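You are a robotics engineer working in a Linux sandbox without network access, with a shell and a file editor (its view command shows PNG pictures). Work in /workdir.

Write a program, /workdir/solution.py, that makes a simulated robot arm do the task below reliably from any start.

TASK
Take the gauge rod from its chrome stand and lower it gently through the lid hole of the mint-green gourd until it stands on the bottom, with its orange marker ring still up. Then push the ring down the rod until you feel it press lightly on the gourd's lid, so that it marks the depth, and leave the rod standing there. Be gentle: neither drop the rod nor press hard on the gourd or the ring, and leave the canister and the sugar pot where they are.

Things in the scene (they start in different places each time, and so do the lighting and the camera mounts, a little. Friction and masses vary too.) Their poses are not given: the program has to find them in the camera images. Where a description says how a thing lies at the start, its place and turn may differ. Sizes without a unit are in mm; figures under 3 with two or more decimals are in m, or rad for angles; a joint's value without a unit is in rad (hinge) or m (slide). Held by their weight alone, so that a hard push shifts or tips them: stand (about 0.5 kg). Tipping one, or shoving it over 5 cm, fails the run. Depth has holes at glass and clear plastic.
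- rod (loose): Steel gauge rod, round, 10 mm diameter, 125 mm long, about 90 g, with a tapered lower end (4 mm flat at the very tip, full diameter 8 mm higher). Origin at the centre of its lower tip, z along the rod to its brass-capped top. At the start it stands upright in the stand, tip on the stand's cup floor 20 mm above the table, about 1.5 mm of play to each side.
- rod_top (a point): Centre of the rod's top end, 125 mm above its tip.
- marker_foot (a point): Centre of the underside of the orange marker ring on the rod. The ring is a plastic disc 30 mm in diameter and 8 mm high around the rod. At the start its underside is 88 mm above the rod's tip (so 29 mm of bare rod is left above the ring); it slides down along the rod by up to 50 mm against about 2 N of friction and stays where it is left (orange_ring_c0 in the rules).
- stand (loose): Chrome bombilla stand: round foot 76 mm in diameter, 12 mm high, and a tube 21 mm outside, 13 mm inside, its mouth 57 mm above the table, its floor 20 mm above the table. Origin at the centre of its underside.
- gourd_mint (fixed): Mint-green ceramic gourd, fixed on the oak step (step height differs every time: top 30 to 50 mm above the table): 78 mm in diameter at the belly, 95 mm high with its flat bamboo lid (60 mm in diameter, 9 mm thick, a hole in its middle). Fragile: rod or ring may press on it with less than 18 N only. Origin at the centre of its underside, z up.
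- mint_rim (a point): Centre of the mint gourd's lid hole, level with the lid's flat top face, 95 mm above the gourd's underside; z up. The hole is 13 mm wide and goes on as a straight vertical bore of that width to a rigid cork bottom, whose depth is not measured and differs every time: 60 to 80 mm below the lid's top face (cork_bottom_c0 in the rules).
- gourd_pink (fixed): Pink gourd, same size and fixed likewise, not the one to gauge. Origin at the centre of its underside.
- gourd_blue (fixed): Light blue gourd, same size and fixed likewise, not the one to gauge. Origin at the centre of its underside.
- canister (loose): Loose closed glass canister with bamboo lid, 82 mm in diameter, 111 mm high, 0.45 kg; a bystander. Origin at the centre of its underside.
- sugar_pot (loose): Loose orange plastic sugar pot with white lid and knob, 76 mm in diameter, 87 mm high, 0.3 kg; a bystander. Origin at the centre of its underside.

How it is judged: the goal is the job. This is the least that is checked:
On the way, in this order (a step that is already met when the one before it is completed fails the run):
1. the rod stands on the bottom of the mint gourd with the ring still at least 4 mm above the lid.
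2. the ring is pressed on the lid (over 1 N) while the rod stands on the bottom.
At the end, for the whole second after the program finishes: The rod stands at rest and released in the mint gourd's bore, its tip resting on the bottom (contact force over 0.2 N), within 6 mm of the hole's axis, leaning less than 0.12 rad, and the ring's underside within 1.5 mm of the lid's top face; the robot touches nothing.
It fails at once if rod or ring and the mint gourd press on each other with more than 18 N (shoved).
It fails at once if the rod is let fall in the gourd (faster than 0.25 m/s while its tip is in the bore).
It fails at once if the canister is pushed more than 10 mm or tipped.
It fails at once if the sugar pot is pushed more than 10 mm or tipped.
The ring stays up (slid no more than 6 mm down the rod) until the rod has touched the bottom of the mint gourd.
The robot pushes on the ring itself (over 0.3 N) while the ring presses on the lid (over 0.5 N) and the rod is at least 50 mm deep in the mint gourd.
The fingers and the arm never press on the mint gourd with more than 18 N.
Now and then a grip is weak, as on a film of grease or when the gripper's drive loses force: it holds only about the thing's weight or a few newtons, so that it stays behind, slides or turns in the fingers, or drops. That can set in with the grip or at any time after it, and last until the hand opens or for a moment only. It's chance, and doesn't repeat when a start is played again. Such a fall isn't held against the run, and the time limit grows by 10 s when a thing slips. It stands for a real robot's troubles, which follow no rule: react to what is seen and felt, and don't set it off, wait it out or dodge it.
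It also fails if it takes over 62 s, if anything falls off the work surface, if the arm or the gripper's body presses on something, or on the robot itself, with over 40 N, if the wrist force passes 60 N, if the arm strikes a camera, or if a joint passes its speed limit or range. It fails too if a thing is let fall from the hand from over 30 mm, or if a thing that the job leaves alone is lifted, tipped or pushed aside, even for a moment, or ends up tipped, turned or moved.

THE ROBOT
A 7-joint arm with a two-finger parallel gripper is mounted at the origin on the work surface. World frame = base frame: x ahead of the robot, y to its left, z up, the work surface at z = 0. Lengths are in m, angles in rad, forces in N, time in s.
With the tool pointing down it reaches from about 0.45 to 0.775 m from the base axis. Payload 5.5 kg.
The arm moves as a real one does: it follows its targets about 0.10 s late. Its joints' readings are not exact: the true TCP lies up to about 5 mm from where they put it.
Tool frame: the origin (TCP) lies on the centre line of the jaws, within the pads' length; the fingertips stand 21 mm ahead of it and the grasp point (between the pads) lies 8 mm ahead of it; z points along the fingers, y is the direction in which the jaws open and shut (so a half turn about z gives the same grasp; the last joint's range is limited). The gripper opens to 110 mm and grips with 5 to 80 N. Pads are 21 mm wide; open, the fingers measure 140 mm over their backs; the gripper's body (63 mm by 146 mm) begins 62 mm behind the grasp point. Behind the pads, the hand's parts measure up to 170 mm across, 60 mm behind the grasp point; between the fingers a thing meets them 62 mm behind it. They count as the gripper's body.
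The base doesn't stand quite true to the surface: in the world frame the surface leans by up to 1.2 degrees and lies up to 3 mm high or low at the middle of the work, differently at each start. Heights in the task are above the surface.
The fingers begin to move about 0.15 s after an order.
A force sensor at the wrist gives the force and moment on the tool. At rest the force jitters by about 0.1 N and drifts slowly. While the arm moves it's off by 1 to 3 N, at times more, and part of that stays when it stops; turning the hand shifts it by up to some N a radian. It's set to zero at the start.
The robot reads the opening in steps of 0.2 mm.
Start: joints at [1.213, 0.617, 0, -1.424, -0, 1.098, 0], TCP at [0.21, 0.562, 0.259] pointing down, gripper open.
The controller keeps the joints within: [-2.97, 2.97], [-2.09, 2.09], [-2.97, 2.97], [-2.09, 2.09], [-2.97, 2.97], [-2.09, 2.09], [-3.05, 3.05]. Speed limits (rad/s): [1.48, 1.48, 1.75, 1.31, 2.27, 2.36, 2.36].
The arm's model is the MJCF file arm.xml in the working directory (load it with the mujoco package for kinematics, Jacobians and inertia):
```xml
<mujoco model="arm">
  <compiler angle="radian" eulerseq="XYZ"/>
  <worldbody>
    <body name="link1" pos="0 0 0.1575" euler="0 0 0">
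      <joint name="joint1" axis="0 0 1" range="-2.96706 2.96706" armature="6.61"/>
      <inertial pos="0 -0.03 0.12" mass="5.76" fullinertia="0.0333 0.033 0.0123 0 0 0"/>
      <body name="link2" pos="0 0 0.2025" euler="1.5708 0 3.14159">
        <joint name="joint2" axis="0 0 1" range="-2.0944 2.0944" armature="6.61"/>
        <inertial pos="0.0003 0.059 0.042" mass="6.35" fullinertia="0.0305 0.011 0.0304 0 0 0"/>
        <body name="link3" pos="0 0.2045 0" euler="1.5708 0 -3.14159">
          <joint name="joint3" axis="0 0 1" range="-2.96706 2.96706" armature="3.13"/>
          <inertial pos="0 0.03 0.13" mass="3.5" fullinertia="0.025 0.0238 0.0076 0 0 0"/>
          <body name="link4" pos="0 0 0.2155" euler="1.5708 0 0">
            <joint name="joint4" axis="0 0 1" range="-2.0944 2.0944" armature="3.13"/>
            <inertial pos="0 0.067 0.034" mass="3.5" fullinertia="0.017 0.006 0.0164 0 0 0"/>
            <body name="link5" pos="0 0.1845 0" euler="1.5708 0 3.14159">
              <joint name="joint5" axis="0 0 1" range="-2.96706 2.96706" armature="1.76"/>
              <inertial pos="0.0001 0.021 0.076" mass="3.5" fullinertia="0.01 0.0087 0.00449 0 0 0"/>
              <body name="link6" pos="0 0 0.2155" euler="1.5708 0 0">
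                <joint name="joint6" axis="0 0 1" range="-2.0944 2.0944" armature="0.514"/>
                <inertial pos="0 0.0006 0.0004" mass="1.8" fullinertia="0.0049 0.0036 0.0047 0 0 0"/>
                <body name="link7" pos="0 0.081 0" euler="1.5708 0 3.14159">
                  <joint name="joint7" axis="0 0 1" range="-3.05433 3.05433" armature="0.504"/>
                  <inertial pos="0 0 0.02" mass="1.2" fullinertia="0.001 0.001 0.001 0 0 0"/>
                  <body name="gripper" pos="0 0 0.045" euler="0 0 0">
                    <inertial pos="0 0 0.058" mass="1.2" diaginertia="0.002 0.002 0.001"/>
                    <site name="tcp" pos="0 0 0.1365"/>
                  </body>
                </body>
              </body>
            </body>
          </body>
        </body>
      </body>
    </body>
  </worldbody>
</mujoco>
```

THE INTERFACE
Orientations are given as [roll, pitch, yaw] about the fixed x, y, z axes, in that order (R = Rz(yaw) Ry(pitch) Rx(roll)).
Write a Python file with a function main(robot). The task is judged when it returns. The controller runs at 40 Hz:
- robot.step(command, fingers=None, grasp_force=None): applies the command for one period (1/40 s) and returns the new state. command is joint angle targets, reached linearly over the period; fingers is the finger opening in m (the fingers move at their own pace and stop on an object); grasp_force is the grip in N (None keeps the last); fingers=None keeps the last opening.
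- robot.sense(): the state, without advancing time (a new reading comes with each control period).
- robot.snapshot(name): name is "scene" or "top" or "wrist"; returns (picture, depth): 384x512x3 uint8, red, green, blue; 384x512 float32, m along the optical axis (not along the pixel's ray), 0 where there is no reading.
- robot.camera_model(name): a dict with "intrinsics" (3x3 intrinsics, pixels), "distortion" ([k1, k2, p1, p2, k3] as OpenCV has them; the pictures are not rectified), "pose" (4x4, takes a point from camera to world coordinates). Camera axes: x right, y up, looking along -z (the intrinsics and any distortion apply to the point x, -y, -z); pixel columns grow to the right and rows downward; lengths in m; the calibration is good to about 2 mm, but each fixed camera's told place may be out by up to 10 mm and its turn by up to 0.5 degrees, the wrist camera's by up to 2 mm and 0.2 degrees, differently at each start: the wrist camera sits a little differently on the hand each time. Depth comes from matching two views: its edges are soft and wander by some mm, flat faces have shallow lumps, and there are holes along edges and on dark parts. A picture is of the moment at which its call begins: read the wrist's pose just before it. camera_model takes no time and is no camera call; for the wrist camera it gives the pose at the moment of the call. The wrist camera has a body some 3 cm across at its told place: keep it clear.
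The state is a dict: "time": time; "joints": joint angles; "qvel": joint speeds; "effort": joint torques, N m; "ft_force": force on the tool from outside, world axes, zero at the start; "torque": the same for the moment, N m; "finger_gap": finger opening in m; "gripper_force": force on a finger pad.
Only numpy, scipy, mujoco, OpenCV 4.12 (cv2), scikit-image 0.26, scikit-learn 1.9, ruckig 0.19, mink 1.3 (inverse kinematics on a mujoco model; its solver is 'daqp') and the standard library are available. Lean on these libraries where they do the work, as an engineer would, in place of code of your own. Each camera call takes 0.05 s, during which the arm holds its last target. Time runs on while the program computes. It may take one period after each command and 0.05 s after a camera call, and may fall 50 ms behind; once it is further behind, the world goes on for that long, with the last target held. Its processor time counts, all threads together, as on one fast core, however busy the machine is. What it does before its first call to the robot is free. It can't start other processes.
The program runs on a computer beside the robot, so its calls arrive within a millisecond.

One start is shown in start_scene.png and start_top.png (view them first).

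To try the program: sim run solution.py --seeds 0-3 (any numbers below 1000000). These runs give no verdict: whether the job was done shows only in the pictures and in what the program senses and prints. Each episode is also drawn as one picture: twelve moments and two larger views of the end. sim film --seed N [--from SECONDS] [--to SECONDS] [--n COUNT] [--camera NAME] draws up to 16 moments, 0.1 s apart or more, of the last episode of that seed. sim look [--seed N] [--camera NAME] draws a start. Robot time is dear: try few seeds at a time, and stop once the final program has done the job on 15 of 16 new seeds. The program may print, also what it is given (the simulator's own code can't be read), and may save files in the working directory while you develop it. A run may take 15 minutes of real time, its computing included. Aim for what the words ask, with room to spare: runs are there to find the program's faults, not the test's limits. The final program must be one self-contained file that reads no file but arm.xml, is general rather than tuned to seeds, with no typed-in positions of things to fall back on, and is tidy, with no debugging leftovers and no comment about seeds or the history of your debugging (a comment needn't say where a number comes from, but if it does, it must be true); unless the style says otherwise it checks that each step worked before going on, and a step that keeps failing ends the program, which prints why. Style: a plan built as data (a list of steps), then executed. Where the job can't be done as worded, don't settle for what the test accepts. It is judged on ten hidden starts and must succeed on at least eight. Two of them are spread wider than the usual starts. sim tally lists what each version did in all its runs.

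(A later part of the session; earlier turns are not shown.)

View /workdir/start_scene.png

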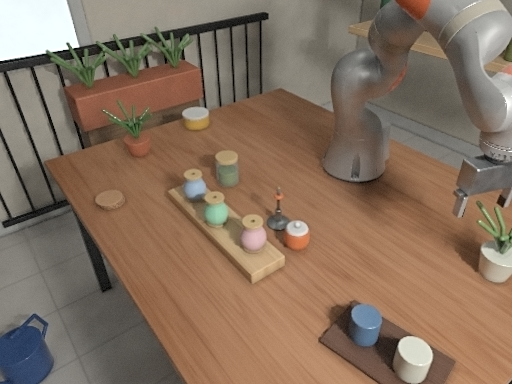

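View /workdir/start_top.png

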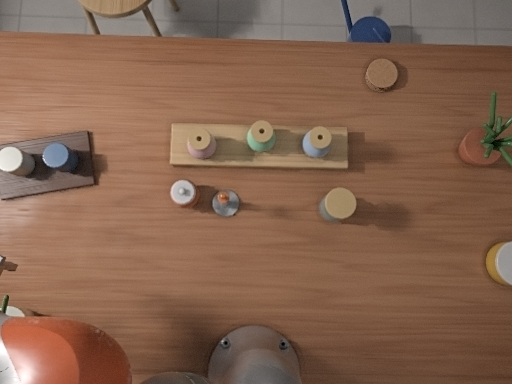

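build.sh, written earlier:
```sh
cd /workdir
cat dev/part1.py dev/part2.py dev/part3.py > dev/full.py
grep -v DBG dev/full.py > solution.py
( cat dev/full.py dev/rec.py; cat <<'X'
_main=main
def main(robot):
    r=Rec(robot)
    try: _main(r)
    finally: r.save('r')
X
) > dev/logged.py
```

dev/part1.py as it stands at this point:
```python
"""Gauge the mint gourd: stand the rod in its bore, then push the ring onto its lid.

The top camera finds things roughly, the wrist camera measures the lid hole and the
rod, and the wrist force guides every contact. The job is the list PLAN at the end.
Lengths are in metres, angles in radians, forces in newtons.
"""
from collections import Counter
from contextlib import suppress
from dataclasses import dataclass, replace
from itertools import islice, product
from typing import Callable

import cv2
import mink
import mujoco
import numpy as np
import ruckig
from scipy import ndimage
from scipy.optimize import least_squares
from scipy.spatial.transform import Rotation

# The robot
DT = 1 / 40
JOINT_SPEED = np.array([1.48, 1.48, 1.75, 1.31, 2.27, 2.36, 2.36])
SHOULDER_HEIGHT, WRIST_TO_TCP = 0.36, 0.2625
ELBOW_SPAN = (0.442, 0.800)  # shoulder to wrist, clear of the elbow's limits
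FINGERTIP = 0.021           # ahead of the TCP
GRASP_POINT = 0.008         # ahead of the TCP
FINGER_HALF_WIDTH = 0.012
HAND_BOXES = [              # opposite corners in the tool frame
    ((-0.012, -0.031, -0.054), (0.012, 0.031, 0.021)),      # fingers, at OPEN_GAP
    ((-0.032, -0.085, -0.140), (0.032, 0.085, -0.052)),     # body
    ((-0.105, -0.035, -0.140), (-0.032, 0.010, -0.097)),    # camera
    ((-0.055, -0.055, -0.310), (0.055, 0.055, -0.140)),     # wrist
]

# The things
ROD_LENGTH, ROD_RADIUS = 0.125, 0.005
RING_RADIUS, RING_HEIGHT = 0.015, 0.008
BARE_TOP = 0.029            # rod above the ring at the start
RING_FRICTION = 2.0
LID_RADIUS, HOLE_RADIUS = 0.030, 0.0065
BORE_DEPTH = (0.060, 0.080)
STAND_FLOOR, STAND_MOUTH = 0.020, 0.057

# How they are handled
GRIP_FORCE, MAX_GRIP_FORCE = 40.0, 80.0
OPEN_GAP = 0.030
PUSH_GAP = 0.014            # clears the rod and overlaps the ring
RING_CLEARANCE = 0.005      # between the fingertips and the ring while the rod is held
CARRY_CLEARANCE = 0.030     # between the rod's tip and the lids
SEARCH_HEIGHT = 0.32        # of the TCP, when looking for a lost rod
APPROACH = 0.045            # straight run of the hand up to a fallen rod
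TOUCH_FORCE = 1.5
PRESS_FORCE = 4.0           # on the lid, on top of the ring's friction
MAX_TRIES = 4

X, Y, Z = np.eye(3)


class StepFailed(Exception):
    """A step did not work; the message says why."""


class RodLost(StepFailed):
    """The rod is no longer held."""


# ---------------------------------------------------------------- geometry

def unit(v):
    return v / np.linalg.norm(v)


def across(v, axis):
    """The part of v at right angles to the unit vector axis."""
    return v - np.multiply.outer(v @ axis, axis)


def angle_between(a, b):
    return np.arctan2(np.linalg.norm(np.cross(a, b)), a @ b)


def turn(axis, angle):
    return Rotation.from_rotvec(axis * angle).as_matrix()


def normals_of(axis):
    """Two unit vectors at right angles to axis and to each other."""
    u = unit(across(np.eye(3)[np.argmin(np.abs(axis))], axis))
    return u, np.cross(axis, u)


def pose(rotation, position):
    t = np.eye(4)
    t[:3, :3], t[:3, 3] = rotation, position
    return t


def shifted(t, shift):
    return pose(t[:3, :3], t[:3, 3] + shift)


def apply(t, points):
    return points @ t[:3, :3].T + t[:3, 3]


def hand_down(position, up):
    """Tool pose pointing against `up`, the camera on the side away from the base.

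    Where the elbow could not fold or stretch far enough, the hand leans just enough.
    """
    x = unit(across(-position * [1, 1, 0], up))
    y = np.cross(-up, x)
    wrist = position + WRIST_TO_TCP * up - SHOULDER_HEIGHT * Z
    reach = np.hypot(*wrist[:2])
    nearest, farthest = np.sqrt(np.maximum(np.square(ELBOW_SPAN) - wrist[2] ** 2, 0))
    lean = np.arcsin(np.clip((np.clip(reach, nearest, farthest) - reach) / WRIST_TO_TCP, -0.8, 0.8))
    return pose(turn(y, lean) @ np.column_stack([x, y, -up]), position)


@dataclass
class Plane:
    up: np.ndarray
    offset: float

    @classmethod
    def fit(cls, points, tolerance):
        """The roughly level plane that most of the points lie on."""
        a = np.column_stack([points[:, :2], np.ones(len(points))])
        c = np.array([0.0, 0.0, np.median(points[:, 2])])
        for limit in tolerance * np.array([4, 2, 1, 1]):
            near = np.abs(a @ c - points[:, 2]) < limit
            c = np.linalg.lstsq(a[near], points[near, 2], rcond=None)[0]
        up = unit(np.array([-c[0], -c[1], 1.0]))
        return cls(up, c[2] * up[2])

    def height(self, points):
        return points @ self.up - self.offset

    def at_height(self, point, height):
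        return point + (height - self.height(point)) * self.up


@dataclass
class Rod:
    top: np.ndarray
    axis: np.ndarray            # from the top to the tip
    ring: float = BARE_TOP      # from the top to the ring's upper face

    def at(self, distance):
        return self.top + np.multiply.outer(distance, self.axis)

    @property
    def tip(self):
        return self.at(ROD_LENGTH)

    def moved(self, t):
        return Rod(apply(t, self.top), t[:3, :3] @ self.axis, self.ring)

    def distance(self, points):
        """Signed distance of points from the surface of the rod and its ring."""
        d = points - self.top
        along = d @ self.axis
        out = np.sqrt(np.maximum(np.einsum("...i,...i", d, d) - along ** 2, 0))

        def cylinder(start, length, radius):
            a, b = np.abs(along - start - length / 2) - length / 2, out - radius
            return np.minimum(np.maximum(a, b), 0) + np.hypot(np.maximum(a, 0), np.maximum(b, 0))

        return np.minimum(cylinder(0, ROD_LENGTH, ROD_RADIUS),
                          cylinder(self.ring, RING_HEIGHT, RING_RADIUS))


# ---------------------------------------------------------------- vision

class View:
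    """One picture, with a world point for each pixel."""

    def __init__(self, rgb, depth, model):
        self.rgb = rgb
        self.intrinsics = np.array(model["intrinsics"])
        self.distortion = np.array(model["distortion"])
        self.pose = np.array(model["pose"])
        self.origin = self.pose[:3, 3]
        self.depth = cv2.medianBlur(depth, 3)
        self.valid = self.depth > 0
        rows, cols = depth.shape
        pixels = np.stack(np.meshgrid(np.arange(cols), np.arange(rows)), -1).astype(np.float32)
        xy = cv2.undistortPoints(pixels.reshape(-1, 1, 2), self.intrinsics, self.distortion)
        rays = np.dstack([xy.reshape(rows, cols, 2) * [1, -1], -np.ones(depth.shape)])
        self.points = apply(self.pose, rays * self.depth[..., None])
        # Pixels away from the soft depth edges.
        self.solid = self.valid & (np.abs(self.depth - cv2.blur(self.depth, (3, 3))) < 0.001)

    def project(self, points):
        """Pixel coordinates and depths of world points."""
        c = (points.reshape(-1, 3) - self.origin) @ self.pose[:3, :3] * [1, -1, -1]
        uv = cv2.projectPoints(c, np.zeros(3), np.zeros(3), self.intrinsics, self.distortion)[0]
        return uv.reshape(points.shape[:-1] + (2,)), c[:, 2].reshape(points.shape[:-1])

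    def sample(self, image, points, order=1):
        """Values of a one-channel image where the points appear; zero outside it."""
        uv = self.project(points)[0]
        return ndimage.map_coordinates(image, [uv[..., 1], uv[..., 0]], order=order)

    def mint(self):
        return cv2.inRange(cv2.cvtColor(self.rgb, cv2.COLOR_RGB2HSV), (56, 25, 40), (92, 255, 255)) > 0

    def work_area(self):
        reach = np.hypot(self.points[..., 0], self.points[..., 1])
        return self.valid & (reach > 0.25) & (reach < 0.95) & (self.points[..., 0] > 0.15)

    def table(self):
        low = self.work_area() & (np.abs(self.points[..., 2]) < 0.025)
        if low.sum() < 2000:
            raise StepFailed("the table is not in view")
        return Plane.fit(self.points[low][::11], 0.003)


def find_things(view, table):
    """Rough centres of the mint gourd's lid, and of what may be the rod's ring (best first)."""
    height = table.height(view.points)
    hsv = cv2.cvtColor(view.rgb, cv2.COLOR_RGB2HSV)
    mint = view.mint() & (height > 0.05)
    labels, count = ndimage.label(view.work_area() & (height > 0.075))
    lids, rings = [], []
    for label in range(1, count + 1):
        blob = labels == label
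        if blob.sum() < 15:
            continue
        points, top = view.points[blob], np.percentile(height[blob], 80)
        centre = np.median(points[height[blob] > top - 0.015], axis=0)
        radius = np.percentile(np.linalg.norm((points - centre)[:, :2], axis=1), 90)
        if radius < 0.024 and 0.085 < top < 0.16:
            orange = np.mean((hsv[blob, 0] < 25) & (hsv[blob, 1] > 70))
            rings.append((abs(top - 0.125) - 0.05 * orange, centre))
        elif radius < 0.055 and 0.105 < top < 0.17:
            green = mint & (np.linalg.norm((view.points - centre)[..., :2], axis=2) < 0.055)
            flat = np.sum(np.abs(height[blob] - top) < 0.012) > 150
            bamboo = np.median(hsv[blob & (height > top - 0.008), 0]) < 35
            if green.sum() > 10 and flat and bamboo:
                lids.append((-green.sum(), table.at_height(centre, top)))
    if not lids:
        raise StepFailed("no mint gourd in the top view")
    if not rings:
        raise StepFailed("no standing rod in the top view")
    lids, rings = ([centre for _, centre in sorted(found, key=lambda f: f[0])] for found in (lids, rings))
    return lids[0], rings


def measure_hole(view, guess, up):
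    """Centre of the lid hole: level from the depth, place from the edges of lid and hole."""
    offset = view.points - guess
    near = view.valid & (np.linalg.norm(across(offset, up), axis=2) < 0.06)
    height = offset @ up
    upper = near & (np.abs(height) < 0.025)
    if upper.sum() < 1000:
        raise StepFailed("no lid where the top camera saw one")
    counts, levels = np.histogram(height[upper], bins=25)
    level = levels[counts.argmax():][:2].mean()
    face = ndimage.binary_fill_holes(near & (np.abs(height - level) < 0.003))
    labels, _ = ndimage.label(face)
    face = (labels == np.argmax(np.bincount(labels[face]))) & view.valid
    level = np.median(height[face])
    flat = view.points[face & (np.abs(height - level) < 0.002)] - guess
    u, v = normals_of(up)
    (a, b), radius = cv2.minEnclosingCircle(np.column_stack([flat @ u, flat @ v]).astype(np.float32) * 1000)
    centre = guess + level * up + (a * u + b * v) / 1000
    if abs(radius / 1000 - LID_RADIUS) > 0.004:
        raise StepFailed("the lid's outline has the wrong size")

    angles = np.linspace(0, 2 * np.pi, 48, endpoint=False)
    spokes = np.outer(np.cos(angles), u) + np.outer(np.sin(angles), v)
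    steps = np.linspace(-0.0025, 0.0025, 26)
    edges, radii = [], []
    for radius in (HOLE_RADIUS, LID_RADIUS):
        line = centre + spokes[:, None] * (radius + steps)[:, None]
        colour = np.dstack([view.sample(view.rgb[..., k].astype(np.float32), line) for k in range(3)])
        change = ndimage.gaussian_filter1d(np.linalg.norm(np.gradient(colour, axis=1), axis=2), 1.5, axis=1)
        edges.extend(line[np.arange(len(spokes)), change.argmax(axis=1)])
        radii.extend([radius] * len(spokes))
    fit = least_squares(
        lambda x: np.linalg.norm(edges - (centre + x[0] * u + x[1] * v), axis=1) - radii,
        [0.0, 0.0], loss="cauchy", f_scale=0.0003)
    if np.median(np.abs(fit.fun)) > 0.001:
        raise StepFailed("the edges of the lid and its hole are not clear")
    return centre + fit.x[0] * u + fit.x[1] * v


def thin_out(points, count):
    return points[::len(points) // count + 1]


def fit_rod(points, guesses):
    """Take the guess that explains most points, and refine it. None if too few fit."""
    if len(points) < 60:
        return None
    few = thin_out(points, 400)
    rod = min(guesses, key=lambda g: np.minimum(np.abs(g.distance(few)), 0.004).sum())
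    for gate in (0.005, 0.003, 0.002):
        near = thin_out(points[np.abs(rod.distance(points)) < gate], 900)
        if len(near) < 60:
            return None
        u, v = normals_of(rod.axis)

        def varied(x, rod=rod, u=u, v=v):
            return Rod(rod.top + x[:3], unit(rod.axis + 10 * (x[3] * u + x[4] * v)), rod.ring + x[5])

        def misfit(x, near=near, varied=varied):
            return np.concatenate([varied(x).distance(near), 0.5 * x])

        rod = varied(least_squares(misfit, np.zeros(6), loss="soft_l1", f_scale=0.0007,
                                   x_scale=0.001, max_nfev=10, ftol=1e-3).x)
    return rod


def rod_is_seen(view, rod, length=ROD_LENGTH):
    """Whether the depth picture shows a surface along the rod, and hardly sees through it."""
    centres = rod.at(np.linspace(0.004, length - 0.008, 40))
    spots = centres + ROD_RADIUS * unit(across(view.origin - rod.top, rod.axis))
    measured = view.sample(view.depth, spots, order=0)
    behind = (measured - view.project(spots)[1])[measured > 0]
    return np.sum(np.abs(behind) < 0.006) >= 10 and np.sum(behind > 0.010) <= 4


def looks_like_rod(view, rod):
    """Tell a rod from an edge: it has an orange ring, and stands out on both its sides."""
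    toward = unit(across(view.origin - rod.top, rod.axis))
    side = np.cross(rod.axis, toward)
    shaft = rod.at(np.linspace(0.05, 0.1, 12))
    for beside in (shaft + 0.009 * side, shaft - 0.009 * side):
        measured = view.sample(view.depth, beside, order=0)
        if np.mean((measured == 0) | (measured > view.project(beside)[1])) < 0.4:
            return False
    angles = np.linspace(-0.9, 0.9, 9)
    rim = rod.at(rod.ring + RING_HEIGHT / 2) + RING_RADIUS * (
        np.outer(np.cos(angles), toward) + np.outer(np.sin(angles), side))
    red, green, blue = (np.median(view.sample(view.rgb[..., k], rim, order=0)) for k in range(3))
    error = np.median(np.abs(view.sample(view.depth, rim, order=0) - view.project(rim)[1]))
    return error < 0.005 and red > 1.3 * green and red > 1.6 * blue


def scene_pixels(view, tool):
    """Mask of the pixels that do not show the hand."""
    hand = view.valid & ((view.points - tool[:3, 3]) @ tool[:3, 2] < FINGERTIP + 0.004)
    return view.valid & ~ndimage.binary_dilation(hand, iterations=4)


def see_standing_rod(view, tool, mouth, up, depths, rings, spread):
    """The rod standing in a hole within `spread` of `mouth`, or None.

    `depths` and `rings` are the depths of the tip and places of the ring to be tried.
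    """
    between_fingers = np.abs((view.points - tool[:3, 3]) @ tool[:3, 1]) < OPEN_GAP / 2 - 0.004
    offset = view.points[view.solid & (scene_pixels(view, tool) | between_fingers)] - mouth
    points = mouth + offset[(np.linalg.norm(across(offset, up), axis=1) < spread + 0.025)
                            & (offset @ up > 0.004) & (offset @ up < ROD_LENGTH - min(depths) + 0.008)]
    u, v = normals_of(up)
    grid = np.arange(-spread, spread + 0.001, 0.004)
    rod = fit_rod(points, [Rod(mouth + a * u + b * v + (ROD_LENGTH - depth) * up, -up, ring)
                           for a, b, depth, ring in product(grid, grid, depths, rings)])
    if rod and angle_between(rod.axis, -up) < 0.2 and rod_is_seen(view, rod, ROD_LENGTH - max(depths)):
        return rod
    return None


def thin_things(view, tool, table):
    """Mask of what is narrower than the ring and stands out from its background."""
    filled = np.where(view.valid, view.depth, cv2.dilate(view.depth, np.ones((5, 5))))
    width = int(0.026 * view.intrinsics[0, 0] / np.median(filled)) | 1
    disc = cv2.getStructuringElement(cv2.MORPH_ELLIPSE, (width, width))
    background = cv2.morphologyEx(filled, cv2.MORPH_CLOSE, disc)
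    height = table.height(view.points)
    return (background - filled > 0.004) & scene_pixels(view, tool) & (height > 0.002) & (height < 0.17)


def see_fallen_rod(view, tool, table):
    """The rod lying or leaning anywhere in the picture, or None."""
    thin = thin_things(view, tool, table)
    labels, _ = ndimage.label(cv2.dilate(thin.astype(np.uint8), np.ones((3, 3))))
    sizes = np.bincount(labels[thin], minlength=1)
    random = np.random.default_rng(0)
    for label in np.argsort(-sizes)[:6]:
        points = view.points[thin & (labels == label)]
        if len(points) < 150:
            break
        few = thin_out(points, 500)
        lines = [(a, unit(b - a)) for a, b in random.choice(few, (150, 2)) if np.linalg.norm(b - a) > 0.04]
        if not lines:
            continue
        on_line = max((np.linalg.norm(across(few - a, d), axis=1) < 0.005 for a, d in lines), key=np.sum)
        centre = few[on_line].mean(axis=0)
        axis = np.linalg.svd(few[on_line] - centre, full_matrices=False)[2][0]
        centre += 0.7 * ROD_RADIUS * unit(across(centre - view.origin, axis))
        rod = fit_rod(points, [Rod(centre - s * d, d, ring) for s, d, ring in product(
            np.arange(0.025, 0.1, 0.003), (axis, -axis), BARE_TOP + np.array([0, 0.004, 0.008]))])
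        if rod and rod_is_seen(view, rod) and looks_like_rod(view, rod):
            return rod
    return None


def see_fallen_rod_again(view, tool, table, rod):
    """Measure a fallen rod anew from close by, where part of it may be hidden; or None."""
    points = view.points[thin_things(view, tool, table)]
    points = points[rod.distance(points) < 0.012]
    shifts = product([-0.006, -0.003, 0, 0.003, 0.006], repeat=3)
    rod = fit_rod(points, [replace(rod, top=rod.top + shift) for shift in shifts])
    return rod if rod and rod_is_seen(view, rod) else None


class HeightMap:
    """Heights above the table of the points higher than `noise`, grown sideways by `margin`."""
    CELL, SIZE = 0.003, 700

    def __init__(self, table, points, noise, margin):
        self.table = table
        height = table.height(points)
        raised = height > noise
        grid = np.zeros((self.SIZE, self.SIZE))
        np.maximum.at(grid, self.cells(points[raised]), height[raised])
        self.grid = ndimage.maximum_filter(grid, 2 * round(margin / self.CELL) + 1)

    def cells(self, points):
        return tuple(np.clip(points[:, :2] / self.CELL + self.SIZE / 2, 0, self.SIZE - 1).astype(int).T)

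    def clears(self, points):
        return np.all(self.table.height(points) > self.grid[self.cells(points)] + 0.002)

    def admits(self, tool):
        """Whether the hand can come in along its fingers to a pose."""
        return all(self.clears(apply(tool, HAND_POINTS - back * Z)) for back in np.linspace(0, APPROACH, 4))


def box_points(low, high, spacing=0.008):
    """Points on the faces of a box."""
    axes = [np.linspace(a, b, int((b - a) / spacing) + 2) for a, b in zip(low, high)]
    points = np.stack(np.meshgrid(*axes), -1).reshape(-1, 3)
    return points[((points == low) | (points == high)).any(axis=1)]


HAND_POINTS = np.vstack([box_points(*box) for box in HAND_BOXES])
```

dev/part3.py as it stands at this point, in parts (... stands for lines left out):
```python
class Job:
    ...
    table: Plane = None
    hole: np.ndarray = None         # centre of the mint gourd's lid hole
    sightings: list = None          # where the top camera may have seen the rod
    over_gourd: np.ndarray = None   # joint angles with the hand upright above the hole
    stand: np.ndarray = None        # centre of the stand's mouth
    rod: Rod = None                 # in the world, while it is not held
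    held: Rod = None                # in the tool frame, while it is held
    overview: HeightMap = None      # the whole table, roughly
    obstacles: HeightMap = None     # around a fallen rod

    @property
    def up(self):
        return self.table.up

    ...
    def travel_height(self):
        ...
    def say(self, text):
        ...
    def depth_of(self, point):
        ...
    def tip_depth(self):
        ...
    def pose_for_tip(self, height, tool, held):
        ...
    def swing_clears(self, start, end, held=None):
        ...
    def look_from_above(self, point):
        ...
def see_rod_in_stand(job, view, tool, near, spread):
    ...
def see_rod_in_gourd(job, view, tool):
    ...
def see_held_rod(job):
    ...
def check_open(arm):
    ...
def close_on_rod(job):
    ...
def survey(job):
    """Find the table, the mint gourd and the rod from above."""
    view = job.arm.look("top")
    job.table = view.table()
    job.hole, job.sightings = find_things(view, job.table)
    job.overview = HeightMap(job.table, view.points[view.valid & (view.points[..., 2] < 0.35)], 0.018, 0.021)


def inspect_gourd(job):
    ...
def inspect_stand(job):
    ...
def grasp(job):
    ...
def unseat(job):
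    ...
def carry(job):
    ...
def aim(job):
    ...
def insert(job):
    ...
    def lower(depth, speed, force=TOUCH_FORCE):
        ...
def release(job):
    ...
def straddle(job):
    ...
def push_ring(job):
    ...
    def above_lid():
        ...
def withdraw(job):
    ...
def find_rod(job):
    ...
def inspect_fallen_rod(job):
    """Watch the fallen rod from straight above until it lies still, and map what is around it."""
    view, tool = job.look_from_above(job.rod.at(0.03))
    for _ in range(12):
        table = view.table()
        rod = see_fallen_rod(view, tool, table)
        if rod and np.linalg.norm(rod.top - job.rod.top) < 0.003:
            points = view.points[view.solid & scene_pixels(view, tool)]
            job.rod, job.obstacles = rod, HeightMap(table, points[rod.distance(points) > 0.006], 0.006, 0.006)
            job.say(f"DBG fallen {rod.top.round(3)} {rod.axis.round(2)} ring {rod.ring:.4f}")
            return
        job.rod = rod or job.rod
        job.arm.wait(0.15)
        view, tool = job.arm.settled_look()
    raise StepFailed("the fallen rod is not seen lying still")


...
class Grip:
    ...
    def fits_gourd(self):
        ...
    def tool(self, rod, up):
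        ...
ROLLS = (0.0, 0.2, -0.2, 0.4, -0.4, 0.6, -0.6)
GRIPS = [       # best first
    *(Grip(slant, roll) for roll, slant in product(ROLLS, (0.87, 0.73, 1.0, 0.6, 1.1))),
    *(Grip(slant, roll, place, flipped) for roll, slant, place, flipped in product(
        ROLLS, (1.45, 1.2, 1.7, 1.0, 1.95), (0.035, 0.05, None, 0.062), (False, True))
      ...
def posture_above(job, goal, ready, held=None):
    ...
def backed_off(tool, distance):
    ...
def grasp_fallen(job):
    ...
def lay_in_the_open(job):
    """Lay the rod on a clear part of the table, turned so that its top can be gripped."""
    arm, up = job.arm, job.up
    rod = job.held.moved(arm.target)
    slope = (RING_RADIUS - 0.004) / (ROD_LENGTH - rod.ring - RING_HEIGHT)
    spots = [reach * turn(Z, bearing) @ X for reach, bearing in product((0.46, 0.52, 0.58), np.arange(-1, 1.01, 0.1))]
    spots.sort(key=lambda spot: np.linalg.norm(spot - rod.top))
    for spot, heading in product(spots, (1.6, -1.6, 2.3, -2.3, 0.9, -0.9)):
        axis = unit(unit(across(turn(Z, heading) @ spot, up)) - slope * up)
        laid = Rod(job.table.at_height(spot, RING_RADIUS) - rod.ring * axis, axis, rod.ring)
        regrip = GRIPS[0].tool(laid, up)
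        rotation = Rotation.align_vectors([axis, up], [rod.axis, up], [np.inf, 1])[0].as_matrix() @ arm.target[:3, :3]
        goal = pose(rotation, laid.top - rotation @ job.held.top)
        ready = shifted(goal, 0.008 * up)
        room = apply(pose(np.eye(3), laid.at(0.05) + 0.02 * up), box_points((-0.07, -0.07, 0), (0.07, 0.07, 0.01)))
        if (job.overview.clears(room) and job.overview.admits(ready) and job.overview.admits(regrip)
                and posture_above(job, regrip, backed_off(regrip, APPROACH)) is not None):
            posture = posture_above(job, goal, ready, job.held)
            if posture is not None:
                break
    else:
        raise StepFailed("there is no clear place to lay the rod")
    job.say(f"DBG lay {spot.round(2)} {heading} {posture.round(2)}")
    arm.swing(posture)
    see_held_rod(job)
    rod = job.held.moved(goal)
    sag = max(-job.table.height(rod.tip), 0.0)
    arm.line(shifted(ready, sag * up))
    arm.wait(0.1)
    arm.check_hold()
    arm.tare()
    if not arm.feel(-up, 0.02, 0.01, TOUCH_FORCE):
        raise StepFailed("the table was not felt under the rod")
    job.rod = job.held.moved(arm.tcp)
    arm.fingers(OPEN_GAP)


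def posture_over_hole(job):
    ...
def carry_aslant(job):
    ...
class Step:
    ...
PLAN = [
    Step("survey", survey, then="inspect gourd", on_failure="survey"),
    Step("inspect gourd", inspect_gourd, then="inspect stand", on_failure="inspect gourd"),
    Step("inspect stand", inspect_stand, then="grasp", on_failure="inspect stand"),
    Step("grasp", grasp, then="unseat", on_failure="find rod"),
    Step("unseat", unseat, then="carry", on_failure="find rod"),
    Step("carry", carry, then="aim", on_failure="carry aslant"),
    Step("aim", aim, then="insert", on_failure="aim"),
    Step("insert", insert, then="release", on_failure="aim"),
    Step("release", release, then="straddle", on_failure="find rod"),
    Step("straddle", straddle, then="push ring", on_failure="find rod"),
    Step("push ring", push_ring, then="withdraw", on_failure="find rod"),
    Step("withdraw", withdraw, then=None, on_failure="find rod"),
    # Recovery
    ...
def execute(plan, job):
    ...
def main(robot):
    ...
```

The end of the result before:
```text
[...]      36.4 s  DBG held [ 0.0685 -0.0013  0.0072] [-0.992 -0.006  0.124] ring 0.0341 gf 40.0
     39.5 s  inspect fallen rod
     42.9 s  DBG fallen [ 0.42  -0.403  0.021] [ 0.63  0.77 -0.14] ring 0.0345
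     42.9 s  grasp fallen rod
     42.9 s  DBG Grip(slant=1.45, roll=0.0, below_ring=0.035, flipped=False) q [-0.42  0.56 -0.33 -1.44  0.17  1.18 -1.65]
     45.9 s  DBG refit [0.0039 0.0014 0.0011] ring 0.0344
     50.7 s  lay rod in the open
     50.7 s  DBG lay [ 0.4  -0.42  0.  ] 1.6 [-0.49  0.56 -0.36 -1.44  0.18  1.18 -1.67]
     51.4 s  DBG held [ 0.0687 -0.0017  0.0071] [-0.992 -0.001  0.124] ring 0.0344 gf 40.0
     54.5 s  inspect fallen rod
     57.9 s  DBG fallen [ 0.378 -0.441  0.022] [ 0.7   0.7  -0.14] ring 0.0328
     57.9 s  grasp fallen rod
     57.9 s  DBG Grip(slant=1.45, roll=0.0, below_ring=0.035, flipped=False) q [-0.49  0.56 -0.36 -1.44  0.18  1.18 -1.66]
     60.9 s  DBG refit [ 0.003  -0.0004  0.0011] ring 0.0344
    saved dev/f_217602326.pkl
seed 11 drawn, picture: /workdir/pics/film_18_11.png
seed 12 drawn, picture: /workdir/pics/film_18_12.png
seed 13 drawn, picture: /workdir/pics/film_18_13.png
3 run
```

```bash
cd /workdir; cat > dev/c.py <<'E'
import sys,time; sys.path.insert(0,'dev')
from full import *
import pickle,glob
np.set_printoptions(precision=4,suppress=True,linewidth=220)
class R:
    def sense(s): return {'joints':np.array([0,.617,0,-1.424,0,1.098,0]),'time':0}
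V=lambda s:View(s[3],s[4],s[2]); a=Arm(R()); I=[];J=[]
for f,t in [('dev/f_217516433.pkl',11.7),('dev/f_217508800.pkl',11),('dev/f_217602326.pkl',28)]:
    log,shots=pickle.load(open(f,'rb'))
    s=[s for s in shots if s[1]['time']<t][-1]; v=V(s); tool=a.fk(s[1]['joints']); tb=v.table(); rod=see_fallen_rod(v,tool,tb)
    m=v.solid&scene_pixels(v,tool); p=v.points[m]; hm=HeightMap(tb,p[rod.distance(p)>0.006],0.006,0.006)
    print(sum(hm.admits(g.tool(rod,tb.up)) for g in GRIPS))
    for g in GRIPS[:3]+GRIPS[35:39]:
        P=apply(g.tool(rod,tb.up),HAND_POINTS); c=tb.height(P)-hm.grid[hm.cells(P)]; i=c.argmin(); print(g,c[i].round(4),HAND_POINTS[i],hm.grid[hm.cells(P)][i].round(4),tb.height(P).min().round(4))
    i,j=[k[0] for k in hm.cells(rod.top[None])]; G=hm.grid[i-64:i+64,j-85:j+86][::-1,::-1]
    J.append(cv2.resize(cv2.applyColorMap(np.clip(G/0.15*255,0,255).astype('uint8'),cv2.COLORMAP_TURBO),(512,384),interpolation=0)); I.append(s[3][...,::-1])
cv2.imwrite('dev/m.png',np.vstack([np.hstack(I),np.hstack(J)]))
E
python dev/c.py
```

View /workdir/dev/m.png

```text
0
Grip(slant=0.87, roll=0.0, below_ring=None, flipped=False) -0.1071 [ 0.012 -0.031  0.021] 0.1122 0.005
Grip(slant=0.73, roll=0.0, below_ring=None, flipped=False) -0.1079 [ 0.012 -0.031  0.021] 0.1122 0.0042
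Grip(slant=1.0, roll=0.0, below_ring=None, flipped=False) -0.1062 [ 0.012 -0.031  0.021] 0.1122 0.006
Grip(slant=1.45, roll=0.0, below_ring=0.035, flipped=False) -0.1061 [ 0.006 -0.031  0.021] 0.1119 0.0058
Grip(slant=1.45, roll=0.0, below_ring=0.035, flipped=True) -0.1061 [-0.006  0.031  0.021] 0.1119 0.0058
Grip(slant=1.45, roll=0.0, below_ring=0.05, flipped=False) -0.0351 [ 0.032  -0.0541 -0.052 ] 0.1122 0.0039
Grip(slant=1.45, roll=0.0, below_ring=0.05, flipped=True) -0.0351 [-0.032   0.0541 -0.052 ] 0.1122 0.0039
0
Grip(slant=0.87, roll=0.0, below_ring=None, flipped=False) -0.0741 [ 0.032   0.0618 -0.052 ] 0.1301 0.0053
Grip(slant=0.73, roll=0.0, below_ring=None, flipped=False) -0.0832 [ 0.032   0.0309 -0.052 ] 0.1301 0.0045
Grip(slant=1.0, roll=0.0, below_ring=None, flipped=False) -0.0662 [ 0.032 -0.085 -0.052] 0.13 0.0062
Grip(slant=1.45, roll=0.0, below_ring=0.035, flipped=False) -0.0298 [ 0.032  0.085 -0.052] 0.1089 0.0056
Grip(slant=1.45, roll=0.0, below_ring=0.035, flipped=True) -0.0298 [-0.032 -0.085 -0.052] 0.1089 0.0056
Grip(slant=1.45, roll=0.0, below_ring=0.05, flipped=False) -0.0518 [-0.006  0.031  0.021] 0.0555 0.0036
Grip(slant=1.45, roll=0.0, below_ring=0.05, flipped=True) -0.0518 [ 0.006 -0.031  0.021] 0.0555 0.0036
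6
Grip(slant=0.87, roll=0.0, below_ring=None, flipped=False) -0.0042 [0.012 0.    0.021] 0.0095 0.0053
Grip(slant=0.73, roll=0.0, below_ring=None, flipped=False) -0.005 [0.012 0.    0.021] 0.0095 0.0045
Grip(slant=1.0, roll=0.0, below_ring=None, flipped=False) -0.0032 [0.012 0.    0.021] 0.0095 0.0063
Grip(slant=1.45, roll=0.0, below_ring=0.035, flipped=False) 0.0055 [-0.012   0.0077  0.021 ] 0.0 0.0055
Grip(slant=1.45, roll=0.0, below_ring=0.035, flipped=True) 0.0055 [ 0.012 -0.031  0.021] 0.0 0.0055
Grip(slant=1.45, roll=0.0, below_ring=0.05, flipped=False) 0.0035 [-0.012  0.     0.021] 0.0 0.0035
Grip(slant=1.45, roll=0.0, below_ring=0.05, flipped=True) 0.0035 [ 0.012 -0.031  0.021] 0.0 0.0035
```

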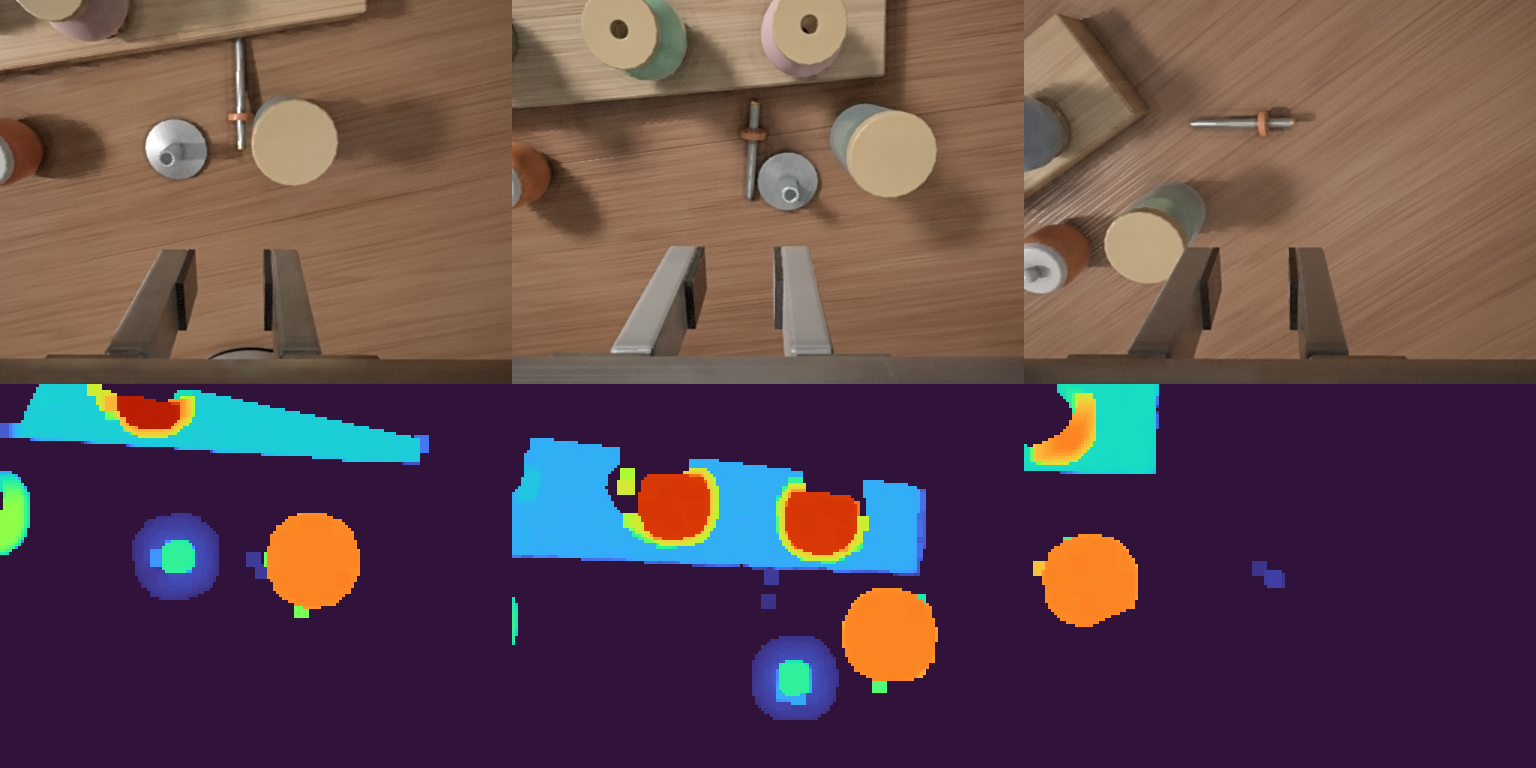

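```bash
cd /workdir; python - <<'E'
def rep(s,a,b):
    assert s.count(a)==1,(s.count(a),a); return s.replace(a,b)
s=open('dev/part1.py').read()
a=s.index("def scene_pixels"); b=s.index("def see_standing_rod")
s=s[:a]+'''def hand_pixels(view, tool):
    """Mask of the hand and its blurred edges in a wrist picture."""
    hand = view.valid & ((view.points - tool[:3, 3]) @ tool[:3, 2] < FINGERTIP + 0.004)
    return ndimage.binary_dilation(hand, iterations=4)


'''+s[b:]
s=rep(s,"(scene_pixels(view, tool) | between_fingers)","(~hand_pixels(view, tool) | between_fingers)")
s=rep(s,"    return (background - filled > 0.004) & scene_pixels(view, tool) & (height > 0.002) & (height < 0.17)","    scene = view.valid & ~hand_pixels(view, tool)\n    return scene & (background - filled > 0.004) & (height > 0.002) & (height < 0.17)")
a=s.index("class HeightMap"); b=s.index("    def cells")
s=s[:a]+'''class HeightMap:
    """Heights above the table of what stands on it."""
    CELL, SIZE = 0.003, 700

    def __init__(self, table):
        self.table = table
        self.grid = np.zeros((self.SIZE, self.SIZE))

    def add(self, points, noise, margin):
        """Enter the points that are higher than `noise`, grown sideways by `margin`."""
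        height = self.table.height(points)
        raised = height > noise
        grid = np.zeros_like(self.grid)
        np.maximum.at(grid, self.cells(points[raised]), height[raised])
        self.grid = np.maximum(self.grid, ndimage.maximum_filter(grid, 2 * round(margin / self.CELL) + 1))
        return self

'''+s[b:]
s=rep(s,"def box_points",'''def map_around(rod, view, tool, table, overview):
    """Obstacles near a fallen rod: from the wrist picture, and from `overview` outside it."""
    in_view = ~hand_pixels(view, tool)
    on_rod = ndimage.binary_dilation(view.valid & (rod.distance(view.points) < 0.002), iterations=3)
    unseen = overview[view.sample(in_view.astype(np.uint8), overview, order=0) == 0]
    obstacles = HeightMap(table).add(view.points[view.solid & in_view & ~on_rod], *WRIST_DOUBT)
    return obstacles.add(unseen, *TOP_DOUBT)


def box_points''')
s=rep(s,"\n# The things","WRIST_DOUBT, TOP_DOUBT = (0.006, 0.006), (0.022, 0.021)     # allowed for in height, and sideways\n\n# The things")
open('dev/part1.py','w').write(s)
s=open('dev/part3.py').read()
s=rep(s,"overview: HeightMap = None      # the whole table, roughly","overview: np.ndarray = None     # the top camera's points of all that stands on the table")
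s=rep(s,"    job.overview = HeightMap(job.table, view.points[view.valid & (view.points[..., 2] < 0.35)], 0.018, 0.021)\n","    height = job.table.height(view.points)\n    job.overview = view.points[view.valid & (height > 0.015) & (height < 0.35)]\n")
s=rep(s,"""            points = view.points[view.solid & scene_pixels(view, tool)]
            job.rod, job.obstacles = rod, HeightMap(table, points[rod.distance(points) > 0.006], 0.006, 0.006)
""","""            job.rod, job.obstacles = rod, map_around(rod, view, tool, table, job.overview)
""")
s=rep(s,"    slope = (RING","    overview = HeightMap(job.table).add(job.overview, *TOP_DOUBT)\n    slope = (RING")
s=s.replace("job.overview.clears","overview.clears").replace("job.overview.admits","overview.admits")
open('dev/part3.py','w').write(s)
E
sh dev/build.sh; sed -i 's/m=v.solid&scene_pixels.*/v0=V(shots[0]); h=v0.table().height(v0.points); hm=map_around(rod,v,tool,tb,v0.points[v0.valid\&(h>.015)\&(h<.35)])/' dev/c.py; python dev/c.py | grep -v Grip;  echo "2.0 2.6 0.3" > dev/inject.txt; sim run dev/faulty.py --seeds 13-15
```

```text
0
0
25
seed 13: ran (35.45 s)
  peaks (forces smoothed over 0.04 s; joint_speed as a share of its limit): {'wrist_N': 8.54, 'joint_speed': 0.7}
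  printed:
      0.0 s  survey
      0.0 s  inspect gourd
      2.3 s  inspect stand
      3.8 s  DBG rod [0.5   0.258 0.15 ] hole [0.628 0.042 0.144]
      3.8 s  grasp
      5.4 s  unseat
      6.3 s  DBG held [ 0.0001 -0.0013 -0.0037] [-0.009 -0.002  1.   ] ring 0.0295 gf 40.0
      6.3 s  carry
    INJECT 7.45
      8.8 s  carry failed: the rod slipped out of the fingers
      8.8 s  find rod
     10.5 s  inspect stand
     11.6 s  DBG rod [0.506 0.249 0.15 ] hole [0.628 0.042 0.144]
     11.6 s  grasp
     13.2 s  unseat
     14.1 s  DBG held [ 0.0001 -0.0011 -0.0057] [-0.009 -0.004  1.   ] ring 0.0318 gf 39.9
     14.1 s  carry
     16.5 s  aim
     16.7 s  DBG held [ 0.     -0.0015 -0.0055] [-0.009 -0.003  1.   ] ring 0.0316 gf 39.9
     16.7 s  DBG aim True [0.6278 0.0422 0.1438] off 0.0006 lean 0.002 depth -0.0298
     17.6 s  DBG held [ 0.     -0.0018 -0.0056] [-0.008  0.002  1.   ] ring 0.0317 gf 39.9
     17.6 s  DBG aim True [0.6278 0.0422 0.1438] off 0.0004 lean 0.005 depth -0.0071
     17.6 s  insert
     21.7 s  DBG held [-0.0001 -0.0018 -0.0056] [-0.007  0.007  1.   ] ring 0.0317 gf 39.9
     27.2 s  DBG held [-0.0002 -0.0017 -0.0055] [0.005 0.005 1.   ] ring 0.0315 gf 39.9
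     27.2 s  the rod stands on the bottom, 78.6 mm deep
     27.2 s  release
     27.9 s  straddle
     28.6 s  the ring is 6.9 mm above the lid
     28.6 s  push ring
     32.3 s  DBG above -0.0005
     32.3 s  the ring presses on the lid with about 4.1 N
     32.3 s  withdraw
     34.1 s  the ring lies on the lid (gap seen: 0.3 mm)
     34.1 s  done
    saved dev/f_217793981.pkl
seed 14: ran (26.87 s, 0.24 s of it while the program computed)
  peaks (forces smoothed over 0.04 s; joint_speed as a share of its limit): {'wrist_N': 7.57, 'joint_speed': 0.7}
  printed:
      0.0 s  survey
      0.0 s  inspect gourd
      2.1 s  inspect stand
      3.9 s  DBG rod [ 0.459 -0.126  0.15 ] hole [0.628 0.14  0.144]
      3.9 s  grasp
      5.5 s  unseat
      6.4 s  unseat failed: the rod slipped out of the fingers
      6.4 s  find rod
      8.4 s  inspect stand
      9.5 s  DBG rod [ 0.462 -0.117  0.149] hole [0.628 0.14  0.144]
      9.5 s  grasp
     11.1 s  unseat
     12.0 s  DBG held [-0.0002 -0.0008 -0.0031] [-0.004 -0.005  1.   ] ring 0.0291 gf 40.0
     12.0 s  carry
    INJECT 13.1
     14.7 s  carry failed: the rod slipped out of the fingers
     14.7 s  find rod
     16.6 s  inspect fallen rod
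     17.4 s  DBG fallen [ 0.566 -0.11   0.026] [-0.02  0.99 -0.14] ring 0.0329
     17.4 s  grasp fallen rod
     17.4 s  grasp fallen rod failed: the hand cannot get at the fallen rod
     17.4 s  find rod
     18.5 s  inspect fallen rod
     21.1 s  DBG fallen [ 0.565 -0.111  0.026] [-0.02  0.99 -0.14] ring 0.0330
     21.1 s  grasp fallen rod
     21.1 s  grasp fallen rod failed: the hand cannot get at the fallen rod
     21.1 s  find rod
     22.2 s  inspect fallen rod
     22.9 s  DBG fallen [ 0.565 -0.11   0.026] [-0.02  0.99 -0.14] ring 0.0326
     22.9 s  grasp fallen rod
     22.9 s  grasp fallen rod failed: the hand cannot get at the fallen rod
     22.9 s  find rod
     24.0 s  inspect fallen rod
     25.4 s  DBG fallen [ 0.566 -0.111  0.026] [-0.03  0.99 -0.14] ring 0.0331
     25.4 s  grasp fallen rod
     25.4 s  grasp fallen rod failed: the hand cannot get at the fallen rod
     25.4 s  giving up: 'grasp fallen rod' failed 4 times
    saved dev/f_217808443.pkl
seed 15: ran (1.5 s)
  peaks (forces smoothed over 0.04 s; joint_speed as a share of its limit): {'wrist_N': 0.03, 'joint_speed': 0.0}
  printed:
      0.0 s  survey
      0.0 s  survey failed: no mint gourd in the top view
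      0.0 s  survey
      0.0 s  survey failed: no mint gourd in the top view
      0.0 s  survey
      0.0 s  survey failed: no mint gourd in the top view
      0.0 s  survey
      0.0 s  survey failed: no mint gourd in the top view
      0.0 s  giving up: 'survey' failed 4 times
    saved dev/f_217689770.pkl
seed 13 drawn, picture: /workdir/pics/film_21_13.png
seed 14 drawn, picture: /workdir/pics/film_21_14.png
3 run
```

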